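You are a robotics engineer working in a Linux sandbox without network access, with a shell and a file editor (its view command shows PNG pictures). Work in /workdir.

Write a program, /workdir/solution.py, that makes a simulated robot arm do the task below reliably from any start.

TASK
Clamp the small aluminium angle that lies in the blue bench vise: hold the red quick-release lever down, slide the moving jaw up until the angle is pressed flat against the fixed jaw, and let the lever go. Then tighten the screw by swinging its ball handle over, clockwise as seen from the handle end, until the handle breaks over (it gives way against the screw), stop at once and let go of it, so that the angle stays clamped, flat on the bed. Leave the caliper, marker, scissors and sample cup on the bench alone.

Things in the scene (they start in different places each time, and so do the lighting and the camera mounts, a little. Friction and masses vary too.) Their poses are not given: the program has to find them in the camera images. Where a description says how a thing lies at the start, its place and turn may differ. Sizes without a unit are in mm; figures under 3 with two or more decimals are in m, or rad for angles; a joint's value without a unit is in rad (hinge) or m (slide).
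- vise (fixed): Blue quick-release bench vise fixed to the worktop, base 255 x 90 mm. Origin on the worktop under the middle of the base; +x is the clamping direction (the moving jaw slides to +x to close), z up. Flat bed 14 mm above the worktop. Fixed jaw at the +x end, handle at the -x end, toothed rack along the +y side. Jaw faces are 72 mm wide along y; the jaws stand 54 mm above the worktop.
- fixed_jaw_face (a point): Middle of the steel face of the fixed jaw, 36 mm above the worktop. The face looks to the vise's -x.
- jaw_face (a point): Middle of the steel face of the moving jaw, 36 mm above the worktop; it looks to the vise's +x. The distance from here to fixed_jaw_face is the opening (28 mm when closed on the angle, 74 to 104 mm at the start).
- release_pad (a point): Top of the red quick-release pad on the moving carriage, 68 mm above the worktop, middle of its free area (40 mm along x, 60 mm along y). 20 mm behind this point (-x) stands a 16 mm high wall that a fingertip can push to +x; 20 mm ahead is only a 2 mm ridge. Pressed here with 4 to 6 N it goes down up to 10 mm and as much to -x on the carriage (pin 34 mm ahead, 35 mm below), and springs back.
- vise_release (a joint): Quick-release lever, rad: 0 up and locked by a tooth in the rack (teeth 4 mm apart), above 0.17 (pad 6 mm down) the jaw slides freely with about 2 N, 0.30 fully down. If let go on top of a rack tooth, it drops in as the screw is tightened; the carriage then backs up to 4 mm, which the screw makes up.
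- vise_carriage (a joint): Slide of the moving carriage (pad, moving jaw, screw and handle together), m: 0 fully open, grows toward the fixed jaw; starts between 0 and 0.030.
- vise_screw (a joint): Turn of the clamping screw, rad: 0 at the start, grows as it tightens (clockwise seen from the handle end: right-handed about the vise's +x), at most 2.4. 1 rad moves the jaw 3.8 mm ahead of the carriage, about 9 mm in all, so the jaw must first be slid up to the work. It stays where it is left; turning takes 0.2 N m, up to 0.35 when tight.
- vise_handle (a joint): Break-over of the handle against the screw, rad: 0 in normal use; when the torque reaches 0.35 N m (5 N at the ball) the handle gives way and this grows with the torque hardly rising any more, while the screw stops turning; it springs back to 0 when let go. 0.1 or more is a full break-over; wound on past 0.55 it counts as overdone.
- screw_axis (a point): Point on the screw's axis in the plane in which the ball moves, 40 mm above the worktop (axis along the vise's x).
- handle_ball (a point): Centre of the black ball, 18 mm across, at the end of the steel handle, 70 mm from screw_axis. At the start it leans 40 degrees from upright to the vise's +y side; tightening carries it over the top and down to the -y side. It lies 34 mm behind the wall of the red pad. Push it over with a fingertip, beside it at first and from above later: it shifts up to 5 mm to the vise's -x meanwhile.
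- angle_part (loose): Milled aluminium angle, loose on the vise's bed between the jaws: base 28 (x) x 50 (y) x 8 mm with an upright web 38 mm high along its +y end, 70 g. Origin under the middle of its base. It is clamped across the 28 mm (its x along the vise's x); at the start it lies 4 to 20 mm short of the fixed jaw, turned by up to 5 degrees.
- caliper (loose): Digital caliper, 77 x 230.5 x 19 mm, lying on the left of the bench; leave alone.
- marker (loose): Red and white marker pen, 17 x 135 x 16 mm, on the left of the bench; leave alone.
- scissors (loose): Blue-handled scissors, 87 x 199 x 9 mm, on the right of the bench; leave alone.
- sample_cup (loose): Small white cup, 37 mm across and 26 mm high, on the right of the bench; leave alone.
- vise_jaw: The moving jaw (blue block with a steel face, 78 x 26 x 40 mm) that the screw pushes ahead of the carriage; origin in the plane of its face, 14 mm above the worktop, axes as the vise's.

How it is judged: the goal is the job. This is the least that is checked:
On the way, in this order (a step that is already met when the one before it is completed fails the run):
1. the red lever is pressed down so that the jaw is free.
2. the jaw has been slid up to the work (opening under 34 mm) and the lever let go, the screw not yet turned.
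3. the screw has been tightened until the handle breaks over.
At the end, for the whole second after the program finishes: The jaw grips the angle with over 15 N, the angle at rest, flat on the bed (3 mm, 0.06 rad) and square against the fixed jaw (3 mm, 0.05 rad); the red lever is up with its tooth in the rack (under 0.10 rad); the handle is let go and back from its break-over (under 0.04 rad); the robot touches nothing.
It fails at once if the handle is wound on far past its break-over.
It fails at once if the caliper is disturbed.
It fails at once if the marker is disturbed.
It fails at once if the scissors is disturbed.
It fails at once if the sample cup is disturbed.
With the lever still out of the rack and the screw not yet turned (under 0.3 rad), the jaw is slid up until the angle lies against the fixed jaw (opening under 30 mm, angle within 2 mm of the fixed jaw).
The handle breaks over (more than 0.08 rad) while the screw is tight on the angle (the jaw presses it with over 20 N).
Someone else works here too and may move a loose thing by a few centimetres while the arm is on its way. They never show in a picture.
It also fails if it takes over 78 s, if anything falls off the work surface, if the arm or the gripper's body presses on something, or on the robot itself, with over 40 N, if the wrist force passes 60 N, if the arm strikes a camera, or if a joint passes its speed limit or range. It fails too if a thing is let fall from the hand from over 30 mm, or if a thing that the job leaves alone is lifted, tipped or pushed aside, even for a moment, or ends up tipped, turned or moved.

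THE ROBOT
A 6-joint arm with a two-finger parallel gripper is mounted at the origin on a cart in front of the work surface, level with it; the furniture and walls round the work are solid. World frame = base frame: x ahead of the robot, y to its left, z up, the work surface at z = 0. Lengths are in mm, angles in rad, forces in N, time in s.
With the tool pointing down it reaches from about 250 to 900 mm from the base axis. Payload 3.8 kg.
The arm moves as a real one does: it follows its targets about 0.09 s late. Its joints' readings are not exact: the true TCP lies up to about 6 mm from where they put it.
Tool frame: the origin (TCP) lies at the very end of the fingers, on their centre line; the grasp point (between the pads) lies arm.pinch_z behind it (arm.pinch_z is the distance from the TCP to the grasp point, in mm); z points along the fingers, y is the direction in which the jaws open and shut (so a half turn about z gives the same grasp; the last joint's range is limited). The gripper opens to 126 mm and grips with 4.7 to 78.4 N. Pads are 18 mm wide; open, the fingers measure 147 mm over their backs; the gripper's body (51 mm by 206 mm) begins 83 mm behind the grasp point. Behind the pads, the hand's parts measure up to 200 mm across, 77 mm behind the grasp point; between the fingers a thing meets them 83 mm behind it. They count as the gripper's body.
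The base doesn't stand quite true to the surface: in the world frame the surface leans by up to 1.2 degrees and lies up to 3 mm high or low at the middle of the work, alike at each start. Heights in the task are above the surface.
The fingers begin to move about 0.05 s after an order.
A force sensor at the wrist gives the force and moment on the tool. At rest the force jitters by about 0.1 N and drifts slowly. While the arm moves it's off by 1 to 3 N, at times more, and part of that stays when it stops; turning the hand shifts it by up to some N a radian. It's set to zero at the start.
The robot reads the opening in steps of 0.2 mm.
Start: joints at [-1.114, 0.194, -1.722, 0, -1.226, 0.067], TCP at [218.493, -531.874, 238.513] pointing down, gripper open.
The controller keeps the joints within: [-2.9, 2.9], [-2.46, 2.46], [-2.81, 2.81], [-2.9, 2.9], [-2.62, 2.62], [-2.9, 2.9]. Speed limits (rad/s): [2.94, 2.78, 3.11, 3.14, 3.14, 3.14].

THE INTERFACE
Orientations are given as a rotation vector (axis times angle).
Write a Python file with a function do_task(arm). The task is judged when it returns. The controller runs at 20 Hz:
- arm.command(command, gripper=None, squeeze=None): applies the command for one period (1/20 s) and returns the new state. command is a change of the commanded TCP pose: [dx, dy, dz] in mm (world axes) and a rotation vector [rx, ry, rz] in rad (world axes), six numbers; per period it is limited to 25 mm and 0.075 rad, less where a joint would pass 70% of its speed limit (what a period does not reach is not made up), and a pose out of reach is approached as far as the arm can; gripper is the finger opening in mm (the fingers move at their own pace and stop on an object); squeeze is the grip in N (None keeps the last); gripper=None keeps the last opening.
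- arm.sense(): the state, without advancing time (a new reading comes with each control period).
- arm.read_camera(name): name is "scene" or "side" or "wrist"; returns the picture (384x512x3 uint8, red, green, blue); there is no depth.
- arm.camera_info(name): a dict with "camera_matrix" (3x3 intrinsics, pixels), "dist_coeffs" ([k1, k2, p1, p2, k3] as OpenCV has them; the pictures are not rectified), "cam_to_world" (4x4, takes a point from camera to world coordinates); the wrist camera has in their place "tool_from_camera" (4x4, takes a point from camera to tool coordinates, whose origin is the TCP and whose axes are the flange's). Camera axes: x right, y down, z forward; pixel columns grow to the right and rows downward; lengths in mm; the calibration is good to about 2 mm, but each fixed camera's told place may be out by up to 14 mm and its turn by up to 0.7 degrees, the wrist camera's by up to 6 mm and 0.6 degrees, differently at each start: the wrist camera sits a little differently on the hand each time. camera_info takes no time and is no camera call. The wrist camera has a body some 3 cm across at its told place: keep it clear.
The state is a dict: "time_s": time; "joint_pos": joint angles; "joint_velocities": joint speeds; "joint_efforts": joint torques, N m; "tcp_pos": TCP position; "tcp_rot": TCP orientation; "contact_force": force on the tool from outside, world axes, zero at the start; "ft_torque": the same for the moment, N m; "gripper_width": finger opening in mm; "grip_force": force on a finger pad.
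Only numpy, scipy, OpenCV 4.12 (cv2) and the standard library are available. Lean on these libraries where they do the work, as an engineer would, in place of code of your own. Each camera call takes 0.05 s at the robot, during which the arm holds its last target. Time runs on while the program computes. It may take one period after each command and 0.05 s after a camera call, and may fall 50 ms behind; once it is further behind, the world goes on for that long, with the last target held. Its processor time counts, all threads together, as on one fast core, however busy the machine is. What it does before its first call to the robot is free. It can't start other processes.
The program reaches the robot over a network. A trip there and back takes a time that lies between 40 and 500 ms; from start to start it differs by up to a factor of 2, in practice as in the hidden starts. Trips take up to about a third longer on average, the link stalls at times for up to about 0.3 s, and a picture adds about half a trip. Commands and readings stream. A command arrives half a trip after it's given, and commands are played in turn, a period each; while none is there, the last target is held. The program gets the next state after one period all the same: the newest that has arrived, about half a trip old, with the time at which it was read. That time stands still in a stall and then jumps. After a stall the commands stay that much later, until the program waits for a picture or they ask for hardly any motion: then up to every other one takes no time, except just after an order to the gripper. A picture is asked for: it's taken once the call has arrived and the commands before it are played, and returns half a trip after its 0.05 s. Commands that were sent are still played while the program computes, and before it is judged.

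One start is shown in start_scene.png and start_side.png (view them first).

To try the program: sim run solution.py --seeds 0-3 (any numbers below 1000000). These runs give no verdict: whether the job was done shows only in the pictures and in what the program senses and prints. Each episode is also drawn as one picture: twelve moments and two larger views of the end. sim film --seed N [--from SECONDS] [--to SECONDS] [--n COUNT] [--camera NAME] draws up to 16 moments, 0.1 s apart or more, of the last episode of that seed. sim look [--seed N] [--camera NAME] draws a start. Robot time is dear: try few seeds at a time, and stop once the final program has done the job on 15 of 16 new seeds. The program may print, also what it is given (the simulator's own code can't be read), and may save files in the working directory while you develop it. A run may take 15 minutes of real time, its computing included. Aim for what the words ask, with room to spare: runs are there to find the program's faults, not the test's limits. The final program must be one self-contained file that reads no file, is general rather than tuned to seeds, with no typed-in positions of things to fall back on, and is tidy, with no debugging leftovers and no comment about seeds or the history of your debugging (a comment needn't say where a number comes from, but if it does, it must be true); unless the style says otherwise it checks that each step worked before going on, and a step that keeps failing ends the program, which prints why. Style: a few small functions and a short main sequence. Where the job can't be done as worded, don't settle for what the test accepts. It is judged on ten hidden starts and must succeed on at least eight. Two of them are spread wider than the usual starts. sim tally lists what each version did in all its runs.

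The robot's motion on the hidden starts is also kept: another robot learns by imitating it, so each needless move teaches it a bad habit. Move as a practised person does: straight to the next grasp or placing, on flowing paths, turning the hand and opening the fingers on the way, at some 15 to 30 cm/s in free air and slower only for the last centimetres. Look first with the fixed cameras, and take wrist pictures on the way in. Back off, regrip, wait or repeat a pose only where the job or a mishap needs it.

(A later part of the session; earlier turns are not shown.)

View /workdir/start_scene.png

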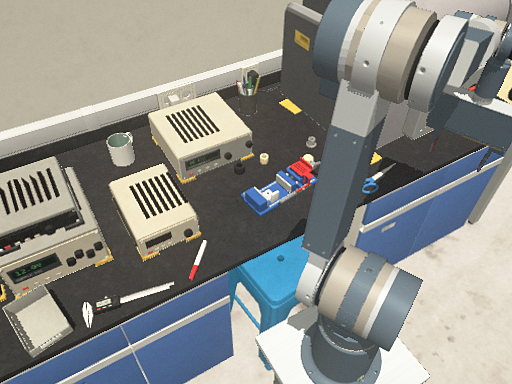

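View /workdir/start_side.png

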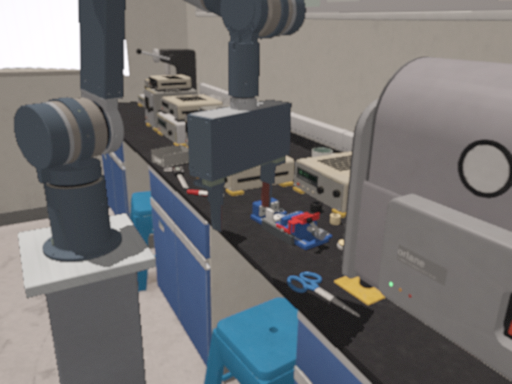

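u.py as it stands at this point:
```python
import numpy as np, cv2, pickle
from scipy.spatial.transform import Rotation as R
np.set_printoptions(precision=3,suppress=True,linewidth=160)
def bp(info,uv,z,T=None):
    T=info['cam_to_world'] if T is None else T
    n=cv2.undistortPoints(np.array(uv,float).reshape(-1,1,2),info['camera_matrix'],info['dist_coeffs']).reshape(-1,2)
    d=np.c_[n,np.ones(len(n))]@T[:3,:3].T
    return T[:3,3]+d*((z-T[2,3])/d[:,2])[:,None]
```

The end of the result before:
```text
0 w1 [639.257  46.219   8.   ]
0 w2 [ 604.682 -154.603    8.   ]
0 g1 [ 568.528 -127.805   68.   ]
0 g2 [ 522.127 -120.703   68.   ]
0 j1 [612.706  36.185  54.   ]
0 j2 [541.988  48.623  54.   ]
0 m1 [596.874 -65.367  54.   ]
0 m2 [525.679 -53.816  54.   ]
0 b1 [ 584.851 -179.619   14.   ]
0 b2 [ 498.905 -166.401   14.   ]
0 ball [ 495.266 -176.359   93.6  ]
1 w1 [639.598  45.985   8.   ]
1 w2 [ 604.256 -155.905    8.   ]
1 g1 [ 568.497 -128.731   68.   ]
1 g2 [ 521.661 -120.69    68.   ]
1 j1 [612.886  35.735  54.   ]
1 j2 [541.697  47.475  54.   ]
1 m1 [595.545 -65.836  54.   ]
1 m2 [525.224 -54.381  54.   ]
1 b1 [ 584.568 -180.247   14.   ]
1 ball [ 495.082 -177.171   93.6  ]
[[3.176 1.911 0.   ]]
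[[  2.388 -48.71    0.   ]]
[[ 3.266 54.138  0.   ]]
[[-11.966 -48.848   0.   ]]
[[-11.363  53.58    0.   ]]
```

```bash
cd /workdir; cat > rect.py <<'E'
from u import *
i,D,L=pickle.load(open('d/p1.pkl','rb'))
def T(s):
    M=np.eye(4);M[:3,:3]=R.from_rotvec(s['tcp_rot']).as_matrix();M[:3,3]=s['tcp_pos'];return M@i['tool_from_camera']
yaw=np.radians(80.3); ex=np.array([np.cos(yaw),np.sin(yaw),0]); ey=np.array([-ex[1],ex[0],0])
o=np.array([541.9,-173.0,0])+127.5*ex
out=[]
S=6
for k,z in ((1,14),(1,54),(1,68)):
    X,Y=np.meshgrid(150-np.arange(330*S)/S,np.arange(140*S)/S-75)
    P=o+X[...,None]*ex+Y[...,None]*ey+[0,0,z]
    M=np.linalg.inv(T(D[k][0])); c=P.reshape(-1,3)@M[:3,:3].T+M[:3,3]
    uv=cv2.projectPoints(c,np.zeros(3),np.zeros(3),i['camera_matrix'],i['dist_coeffs'])[0].reshape(X.shape+(2,)).astype('f4')
    im=cv2.remap(D[k][1][...,::-1].copy(),uv,None,cv2.INTER_CUBIC)
    for x in range(-170,150,10):
        for y in range(-70,65,10): cv2.circle(im,((150-x)*S,(y+75)*S),2,(0,255,0),-1)
        cv2.putText(im,str(x),((150-x)*S-12,12),0,.4,(0,255,255))
    for y in range(-70,65,10): cv2.putText(im,str(y),(0,(y+75)*S),0,.4,(0,255,255))
    out.append(im)
cv2.imwrite('m.png',np.vstack(out[:2]));cv2.imwrite('m2.png',out[2])
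print(o)
E
python3 rect.py
```

View /workdir/m.png

View /workdir/m2.png

```text
[563.382 -47.323   0.   ]
```

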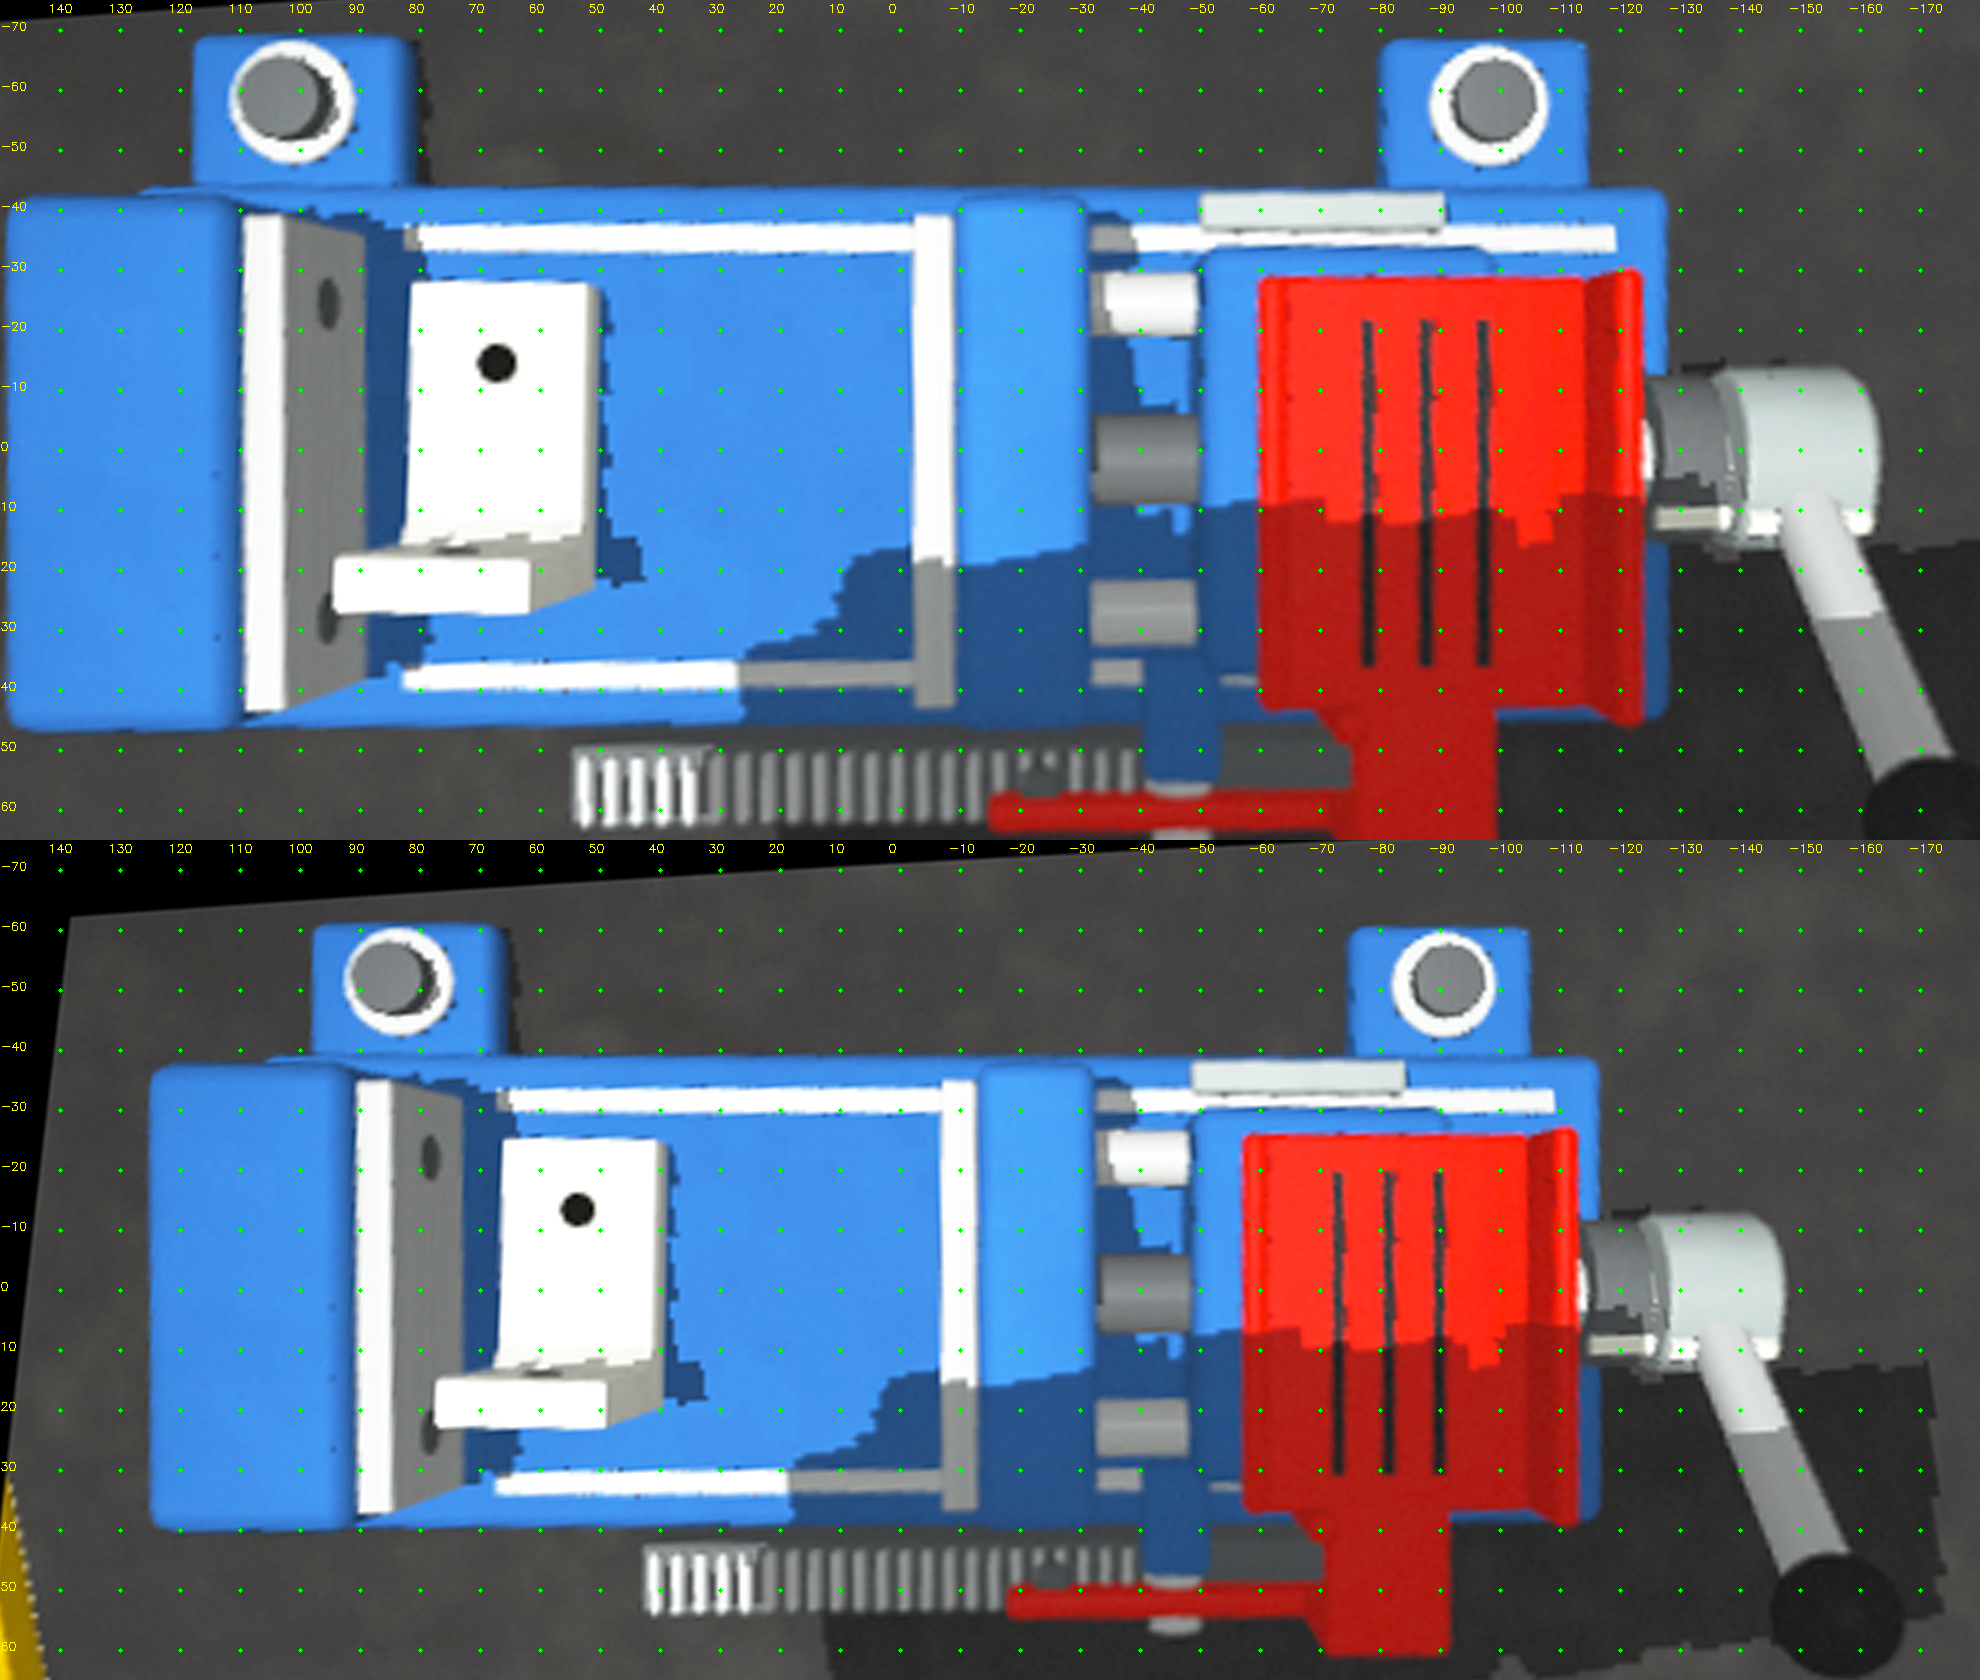

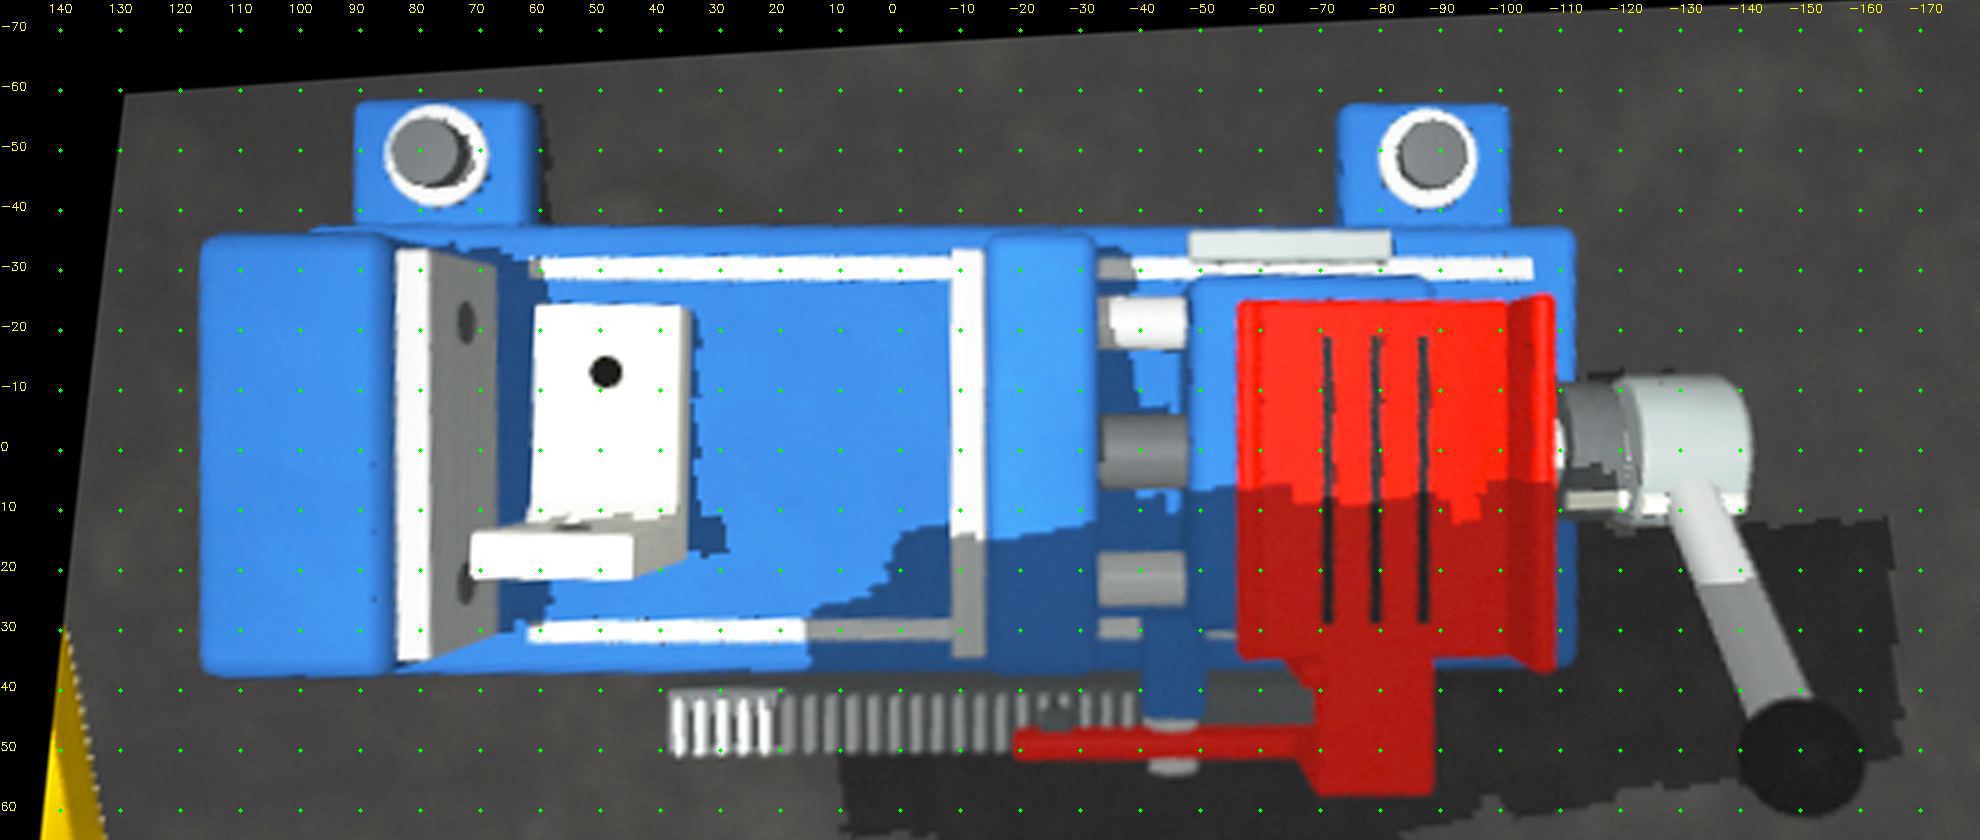

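```bash
cd /workdir; mkdir -p looks; time for s in $(seq 0 47); do f=$(sim look --seed $s --camera scene | awk '{print $2}'); mv $f looks/scene_$s.png; done; for s in $(seq 0 23); do f=$(sim look --seed $s --camera wrist | awk '{print $2}'); mv $f looks/wrist_$s.png; done; python3 -c "
import cv2,numpy as np
r=[cv2.resize(cv2.imread(f'looks/scene_{s}.png')[130:260,180:360],None,fx=1.5,fy=1.5) for s in range(48)]
cv2.imwrite('m.png',np.vstack([np.hstack(r[i*6:i*6+6]) for i in range(8)]))
r=[cv2.imread(f'looks/wrist_{s}.png')[190:320] for s in range(24)]
cv2.imwrite('m2.png',np.vstack([np.hstack(r[i*3:i*3+3]) for i in range(8)]))
"
```

View /workdir/m.png

View /workdir/m2.png

```text

real	2m55.961s
user	0m2.384s
sys	0m0.776s
```

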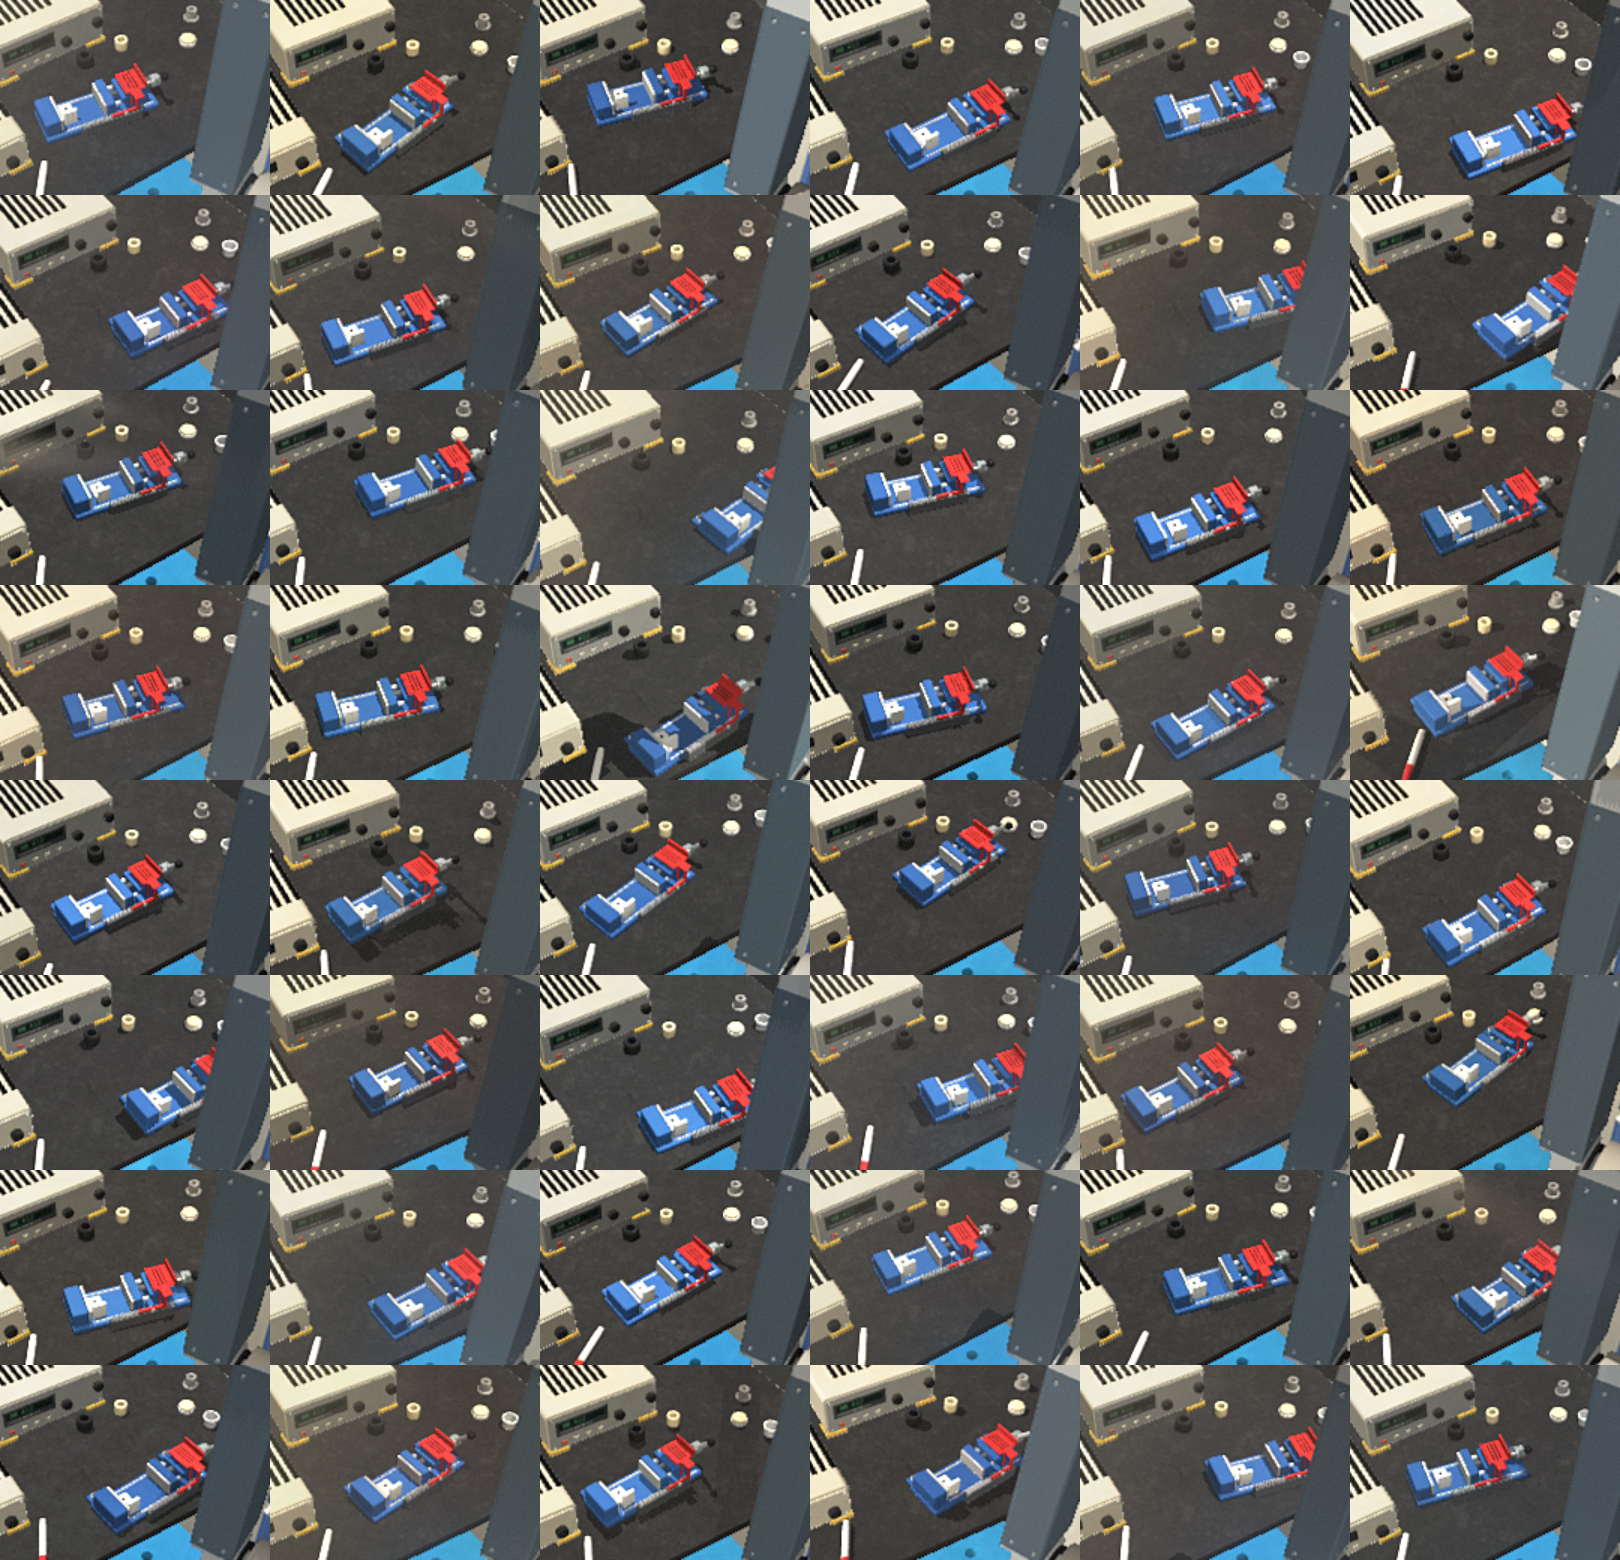

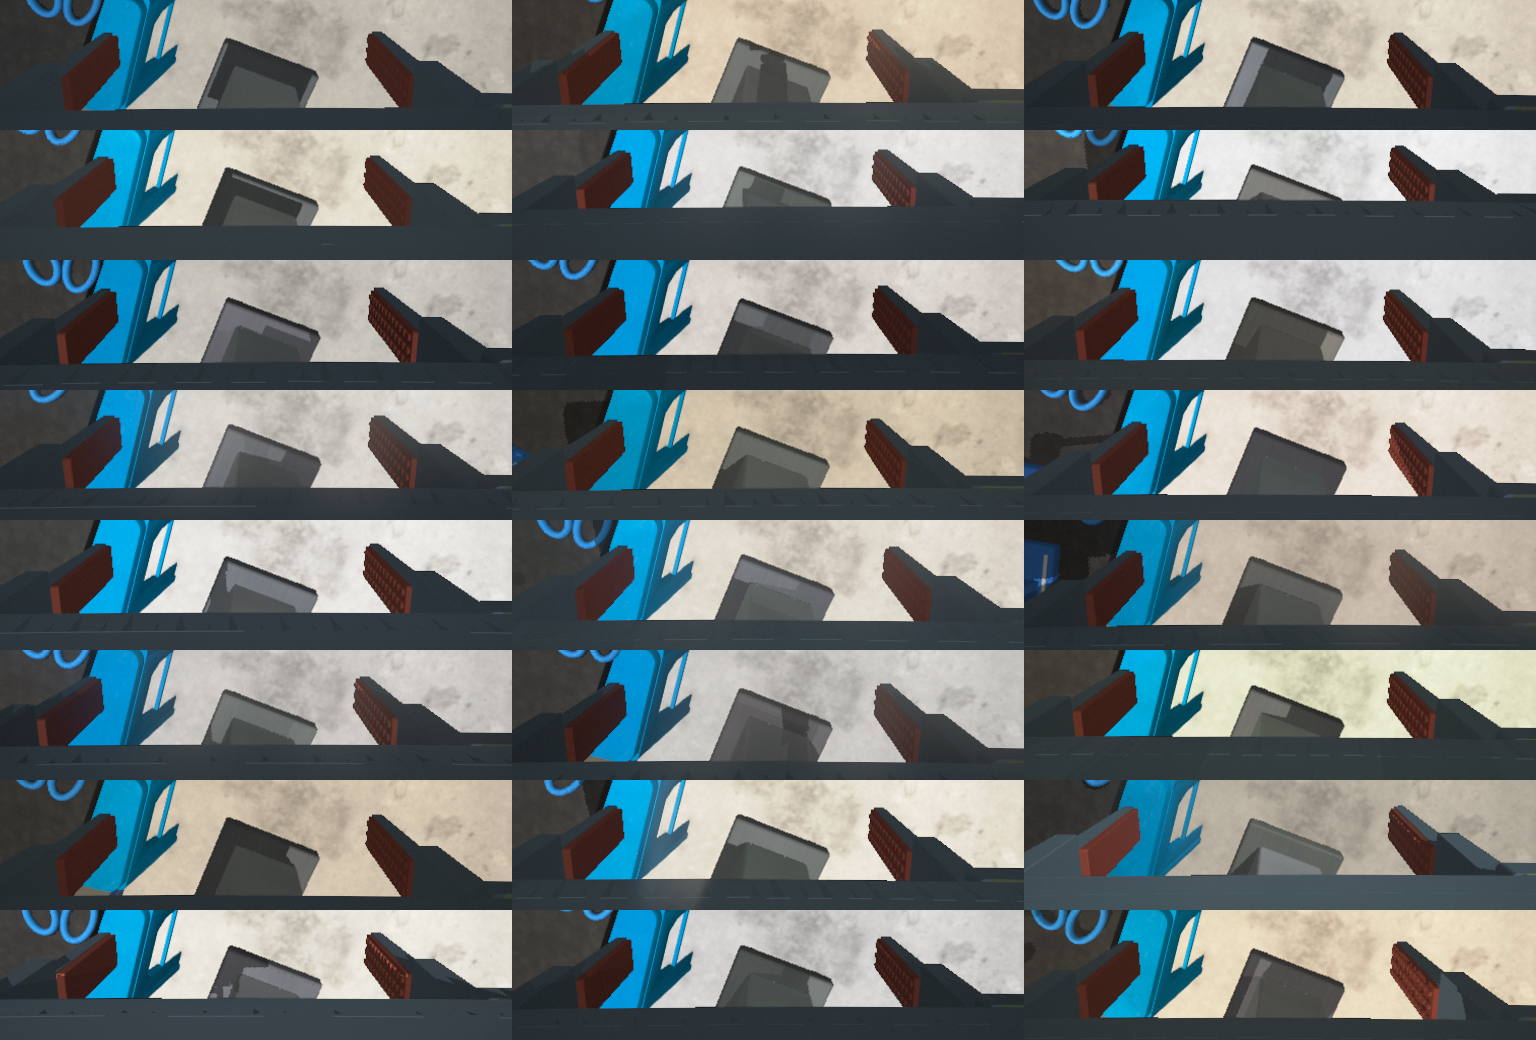

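```bash
cd /workdir; python3 -c "
from u import *
r=[]
for s in (0,14,20,21):
    im=cv2.imread(f'looks/wrist_{s}.png'); f=im.astype('f4')+1
    red=(f[...,2]-f[...,1])/(f[...,2]+f[...,1]); g=cv2.cvtColor(np.clip(red*600,0,255).astype('u1'),cv2.COLOR_GRAY2BGR)
    r.append(np.hstack([cv2.resize(a[205:275,x:x+70],None,fx=6,fy=6,interpolation=cv2.INTER_NEAREST) for a in (im,g) for x in (70,345)]))
cv2.imwrite('m.png',np.vstack(r))
for s in (0,1,10,14,20,23,39):
    im=cv2.imread(f'looks/scene_{s}.png'); h=cv2.cvtColor(im,cv2.COLOR_BGR2HSV)
    def st(a):
        a=a.reshape(-1,3); a=a[(a[:,0]>90)&(a[:,0]<125)&(a[:,1]>70)]; return np.percentile(a,[10,50,90],axis=0).T.ravel() if len(a) else None
    print(s,'vise',st(h[165:235,200:300]),'cab',st(h[340:380,140:220]),'stool',st(h[260:285,255:295]),'arm',h[200,330],h[30,325])
"
```

View /workdir/m.png

```text
0 vise [108. 108. 110. 105. 146. 160. 105. 196. 211.] cab [108. 109. 110. 105. 117. 124. 124. 131. 138.] stool [100. 100. 101. 164. 169. 173. 214. 218. 222.] arm [103  50 107] [104  48 128]
1 vise [106. 107. 108. 114. 151. 167.  93. 177. 201.] cab [107. 108. 109. 112. 117. 123. 114. 119. 123.] stool [ 98.   98.   99.  169.  174.  178.  148.6 210.  215. ] arm [23 35 65] [13 26 68]
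10 vise [107. 107. 108. 111. 146. 157. 107. 192. 212.] cab [108. 108. 109. 115. 119. 124. 136. 144. 150.] stool [ 99.  99. 100. 165. 168. 172. 206. 212. 219.] arm [102  29  89] [25 18 85]
14 vise [107.  107.  108.  122.7 138.5 154.   95.  112.  200. ] cab [108. 109. 110. 111. 117. 122. 145. 153. 159.] stool [100.  100.  100.  164.  170.  173.  187.4 215.  221. ] arm [108 152 212] [ 30  18 100]
20 vise [107.  108.  109.  102.  149.  164.9  95.  104.  193. ] cab [108. 109. 109. 120. 123. 127. 153. 163. 173.] stool [ 99.  100.  100.  169.  174.  177.  175.4 219.  226. ] arm [101  48  85] [23 14 72]
23 vise [106.  107.  108.  114.  146.  159.  100.3 168.  196. ] cab [107. 108. 109. 109. 115. 120. 117. 123. 129.] stool [ 99.  99.  99. 165. 169. 172. 200. 207. 218.] arm [ 97  36 127] [ 18  27 112]
39 vise [107.  108.  109.  100.  147.  160.   96.  192.  203.3] cab [108. 109. 110. 106. 117. 124. 119. 126. 132.] stool [101.  101.  102.  163.  173.  177.  152.8 215.  220. ] arm [107  41  88] [100  51 126]
```

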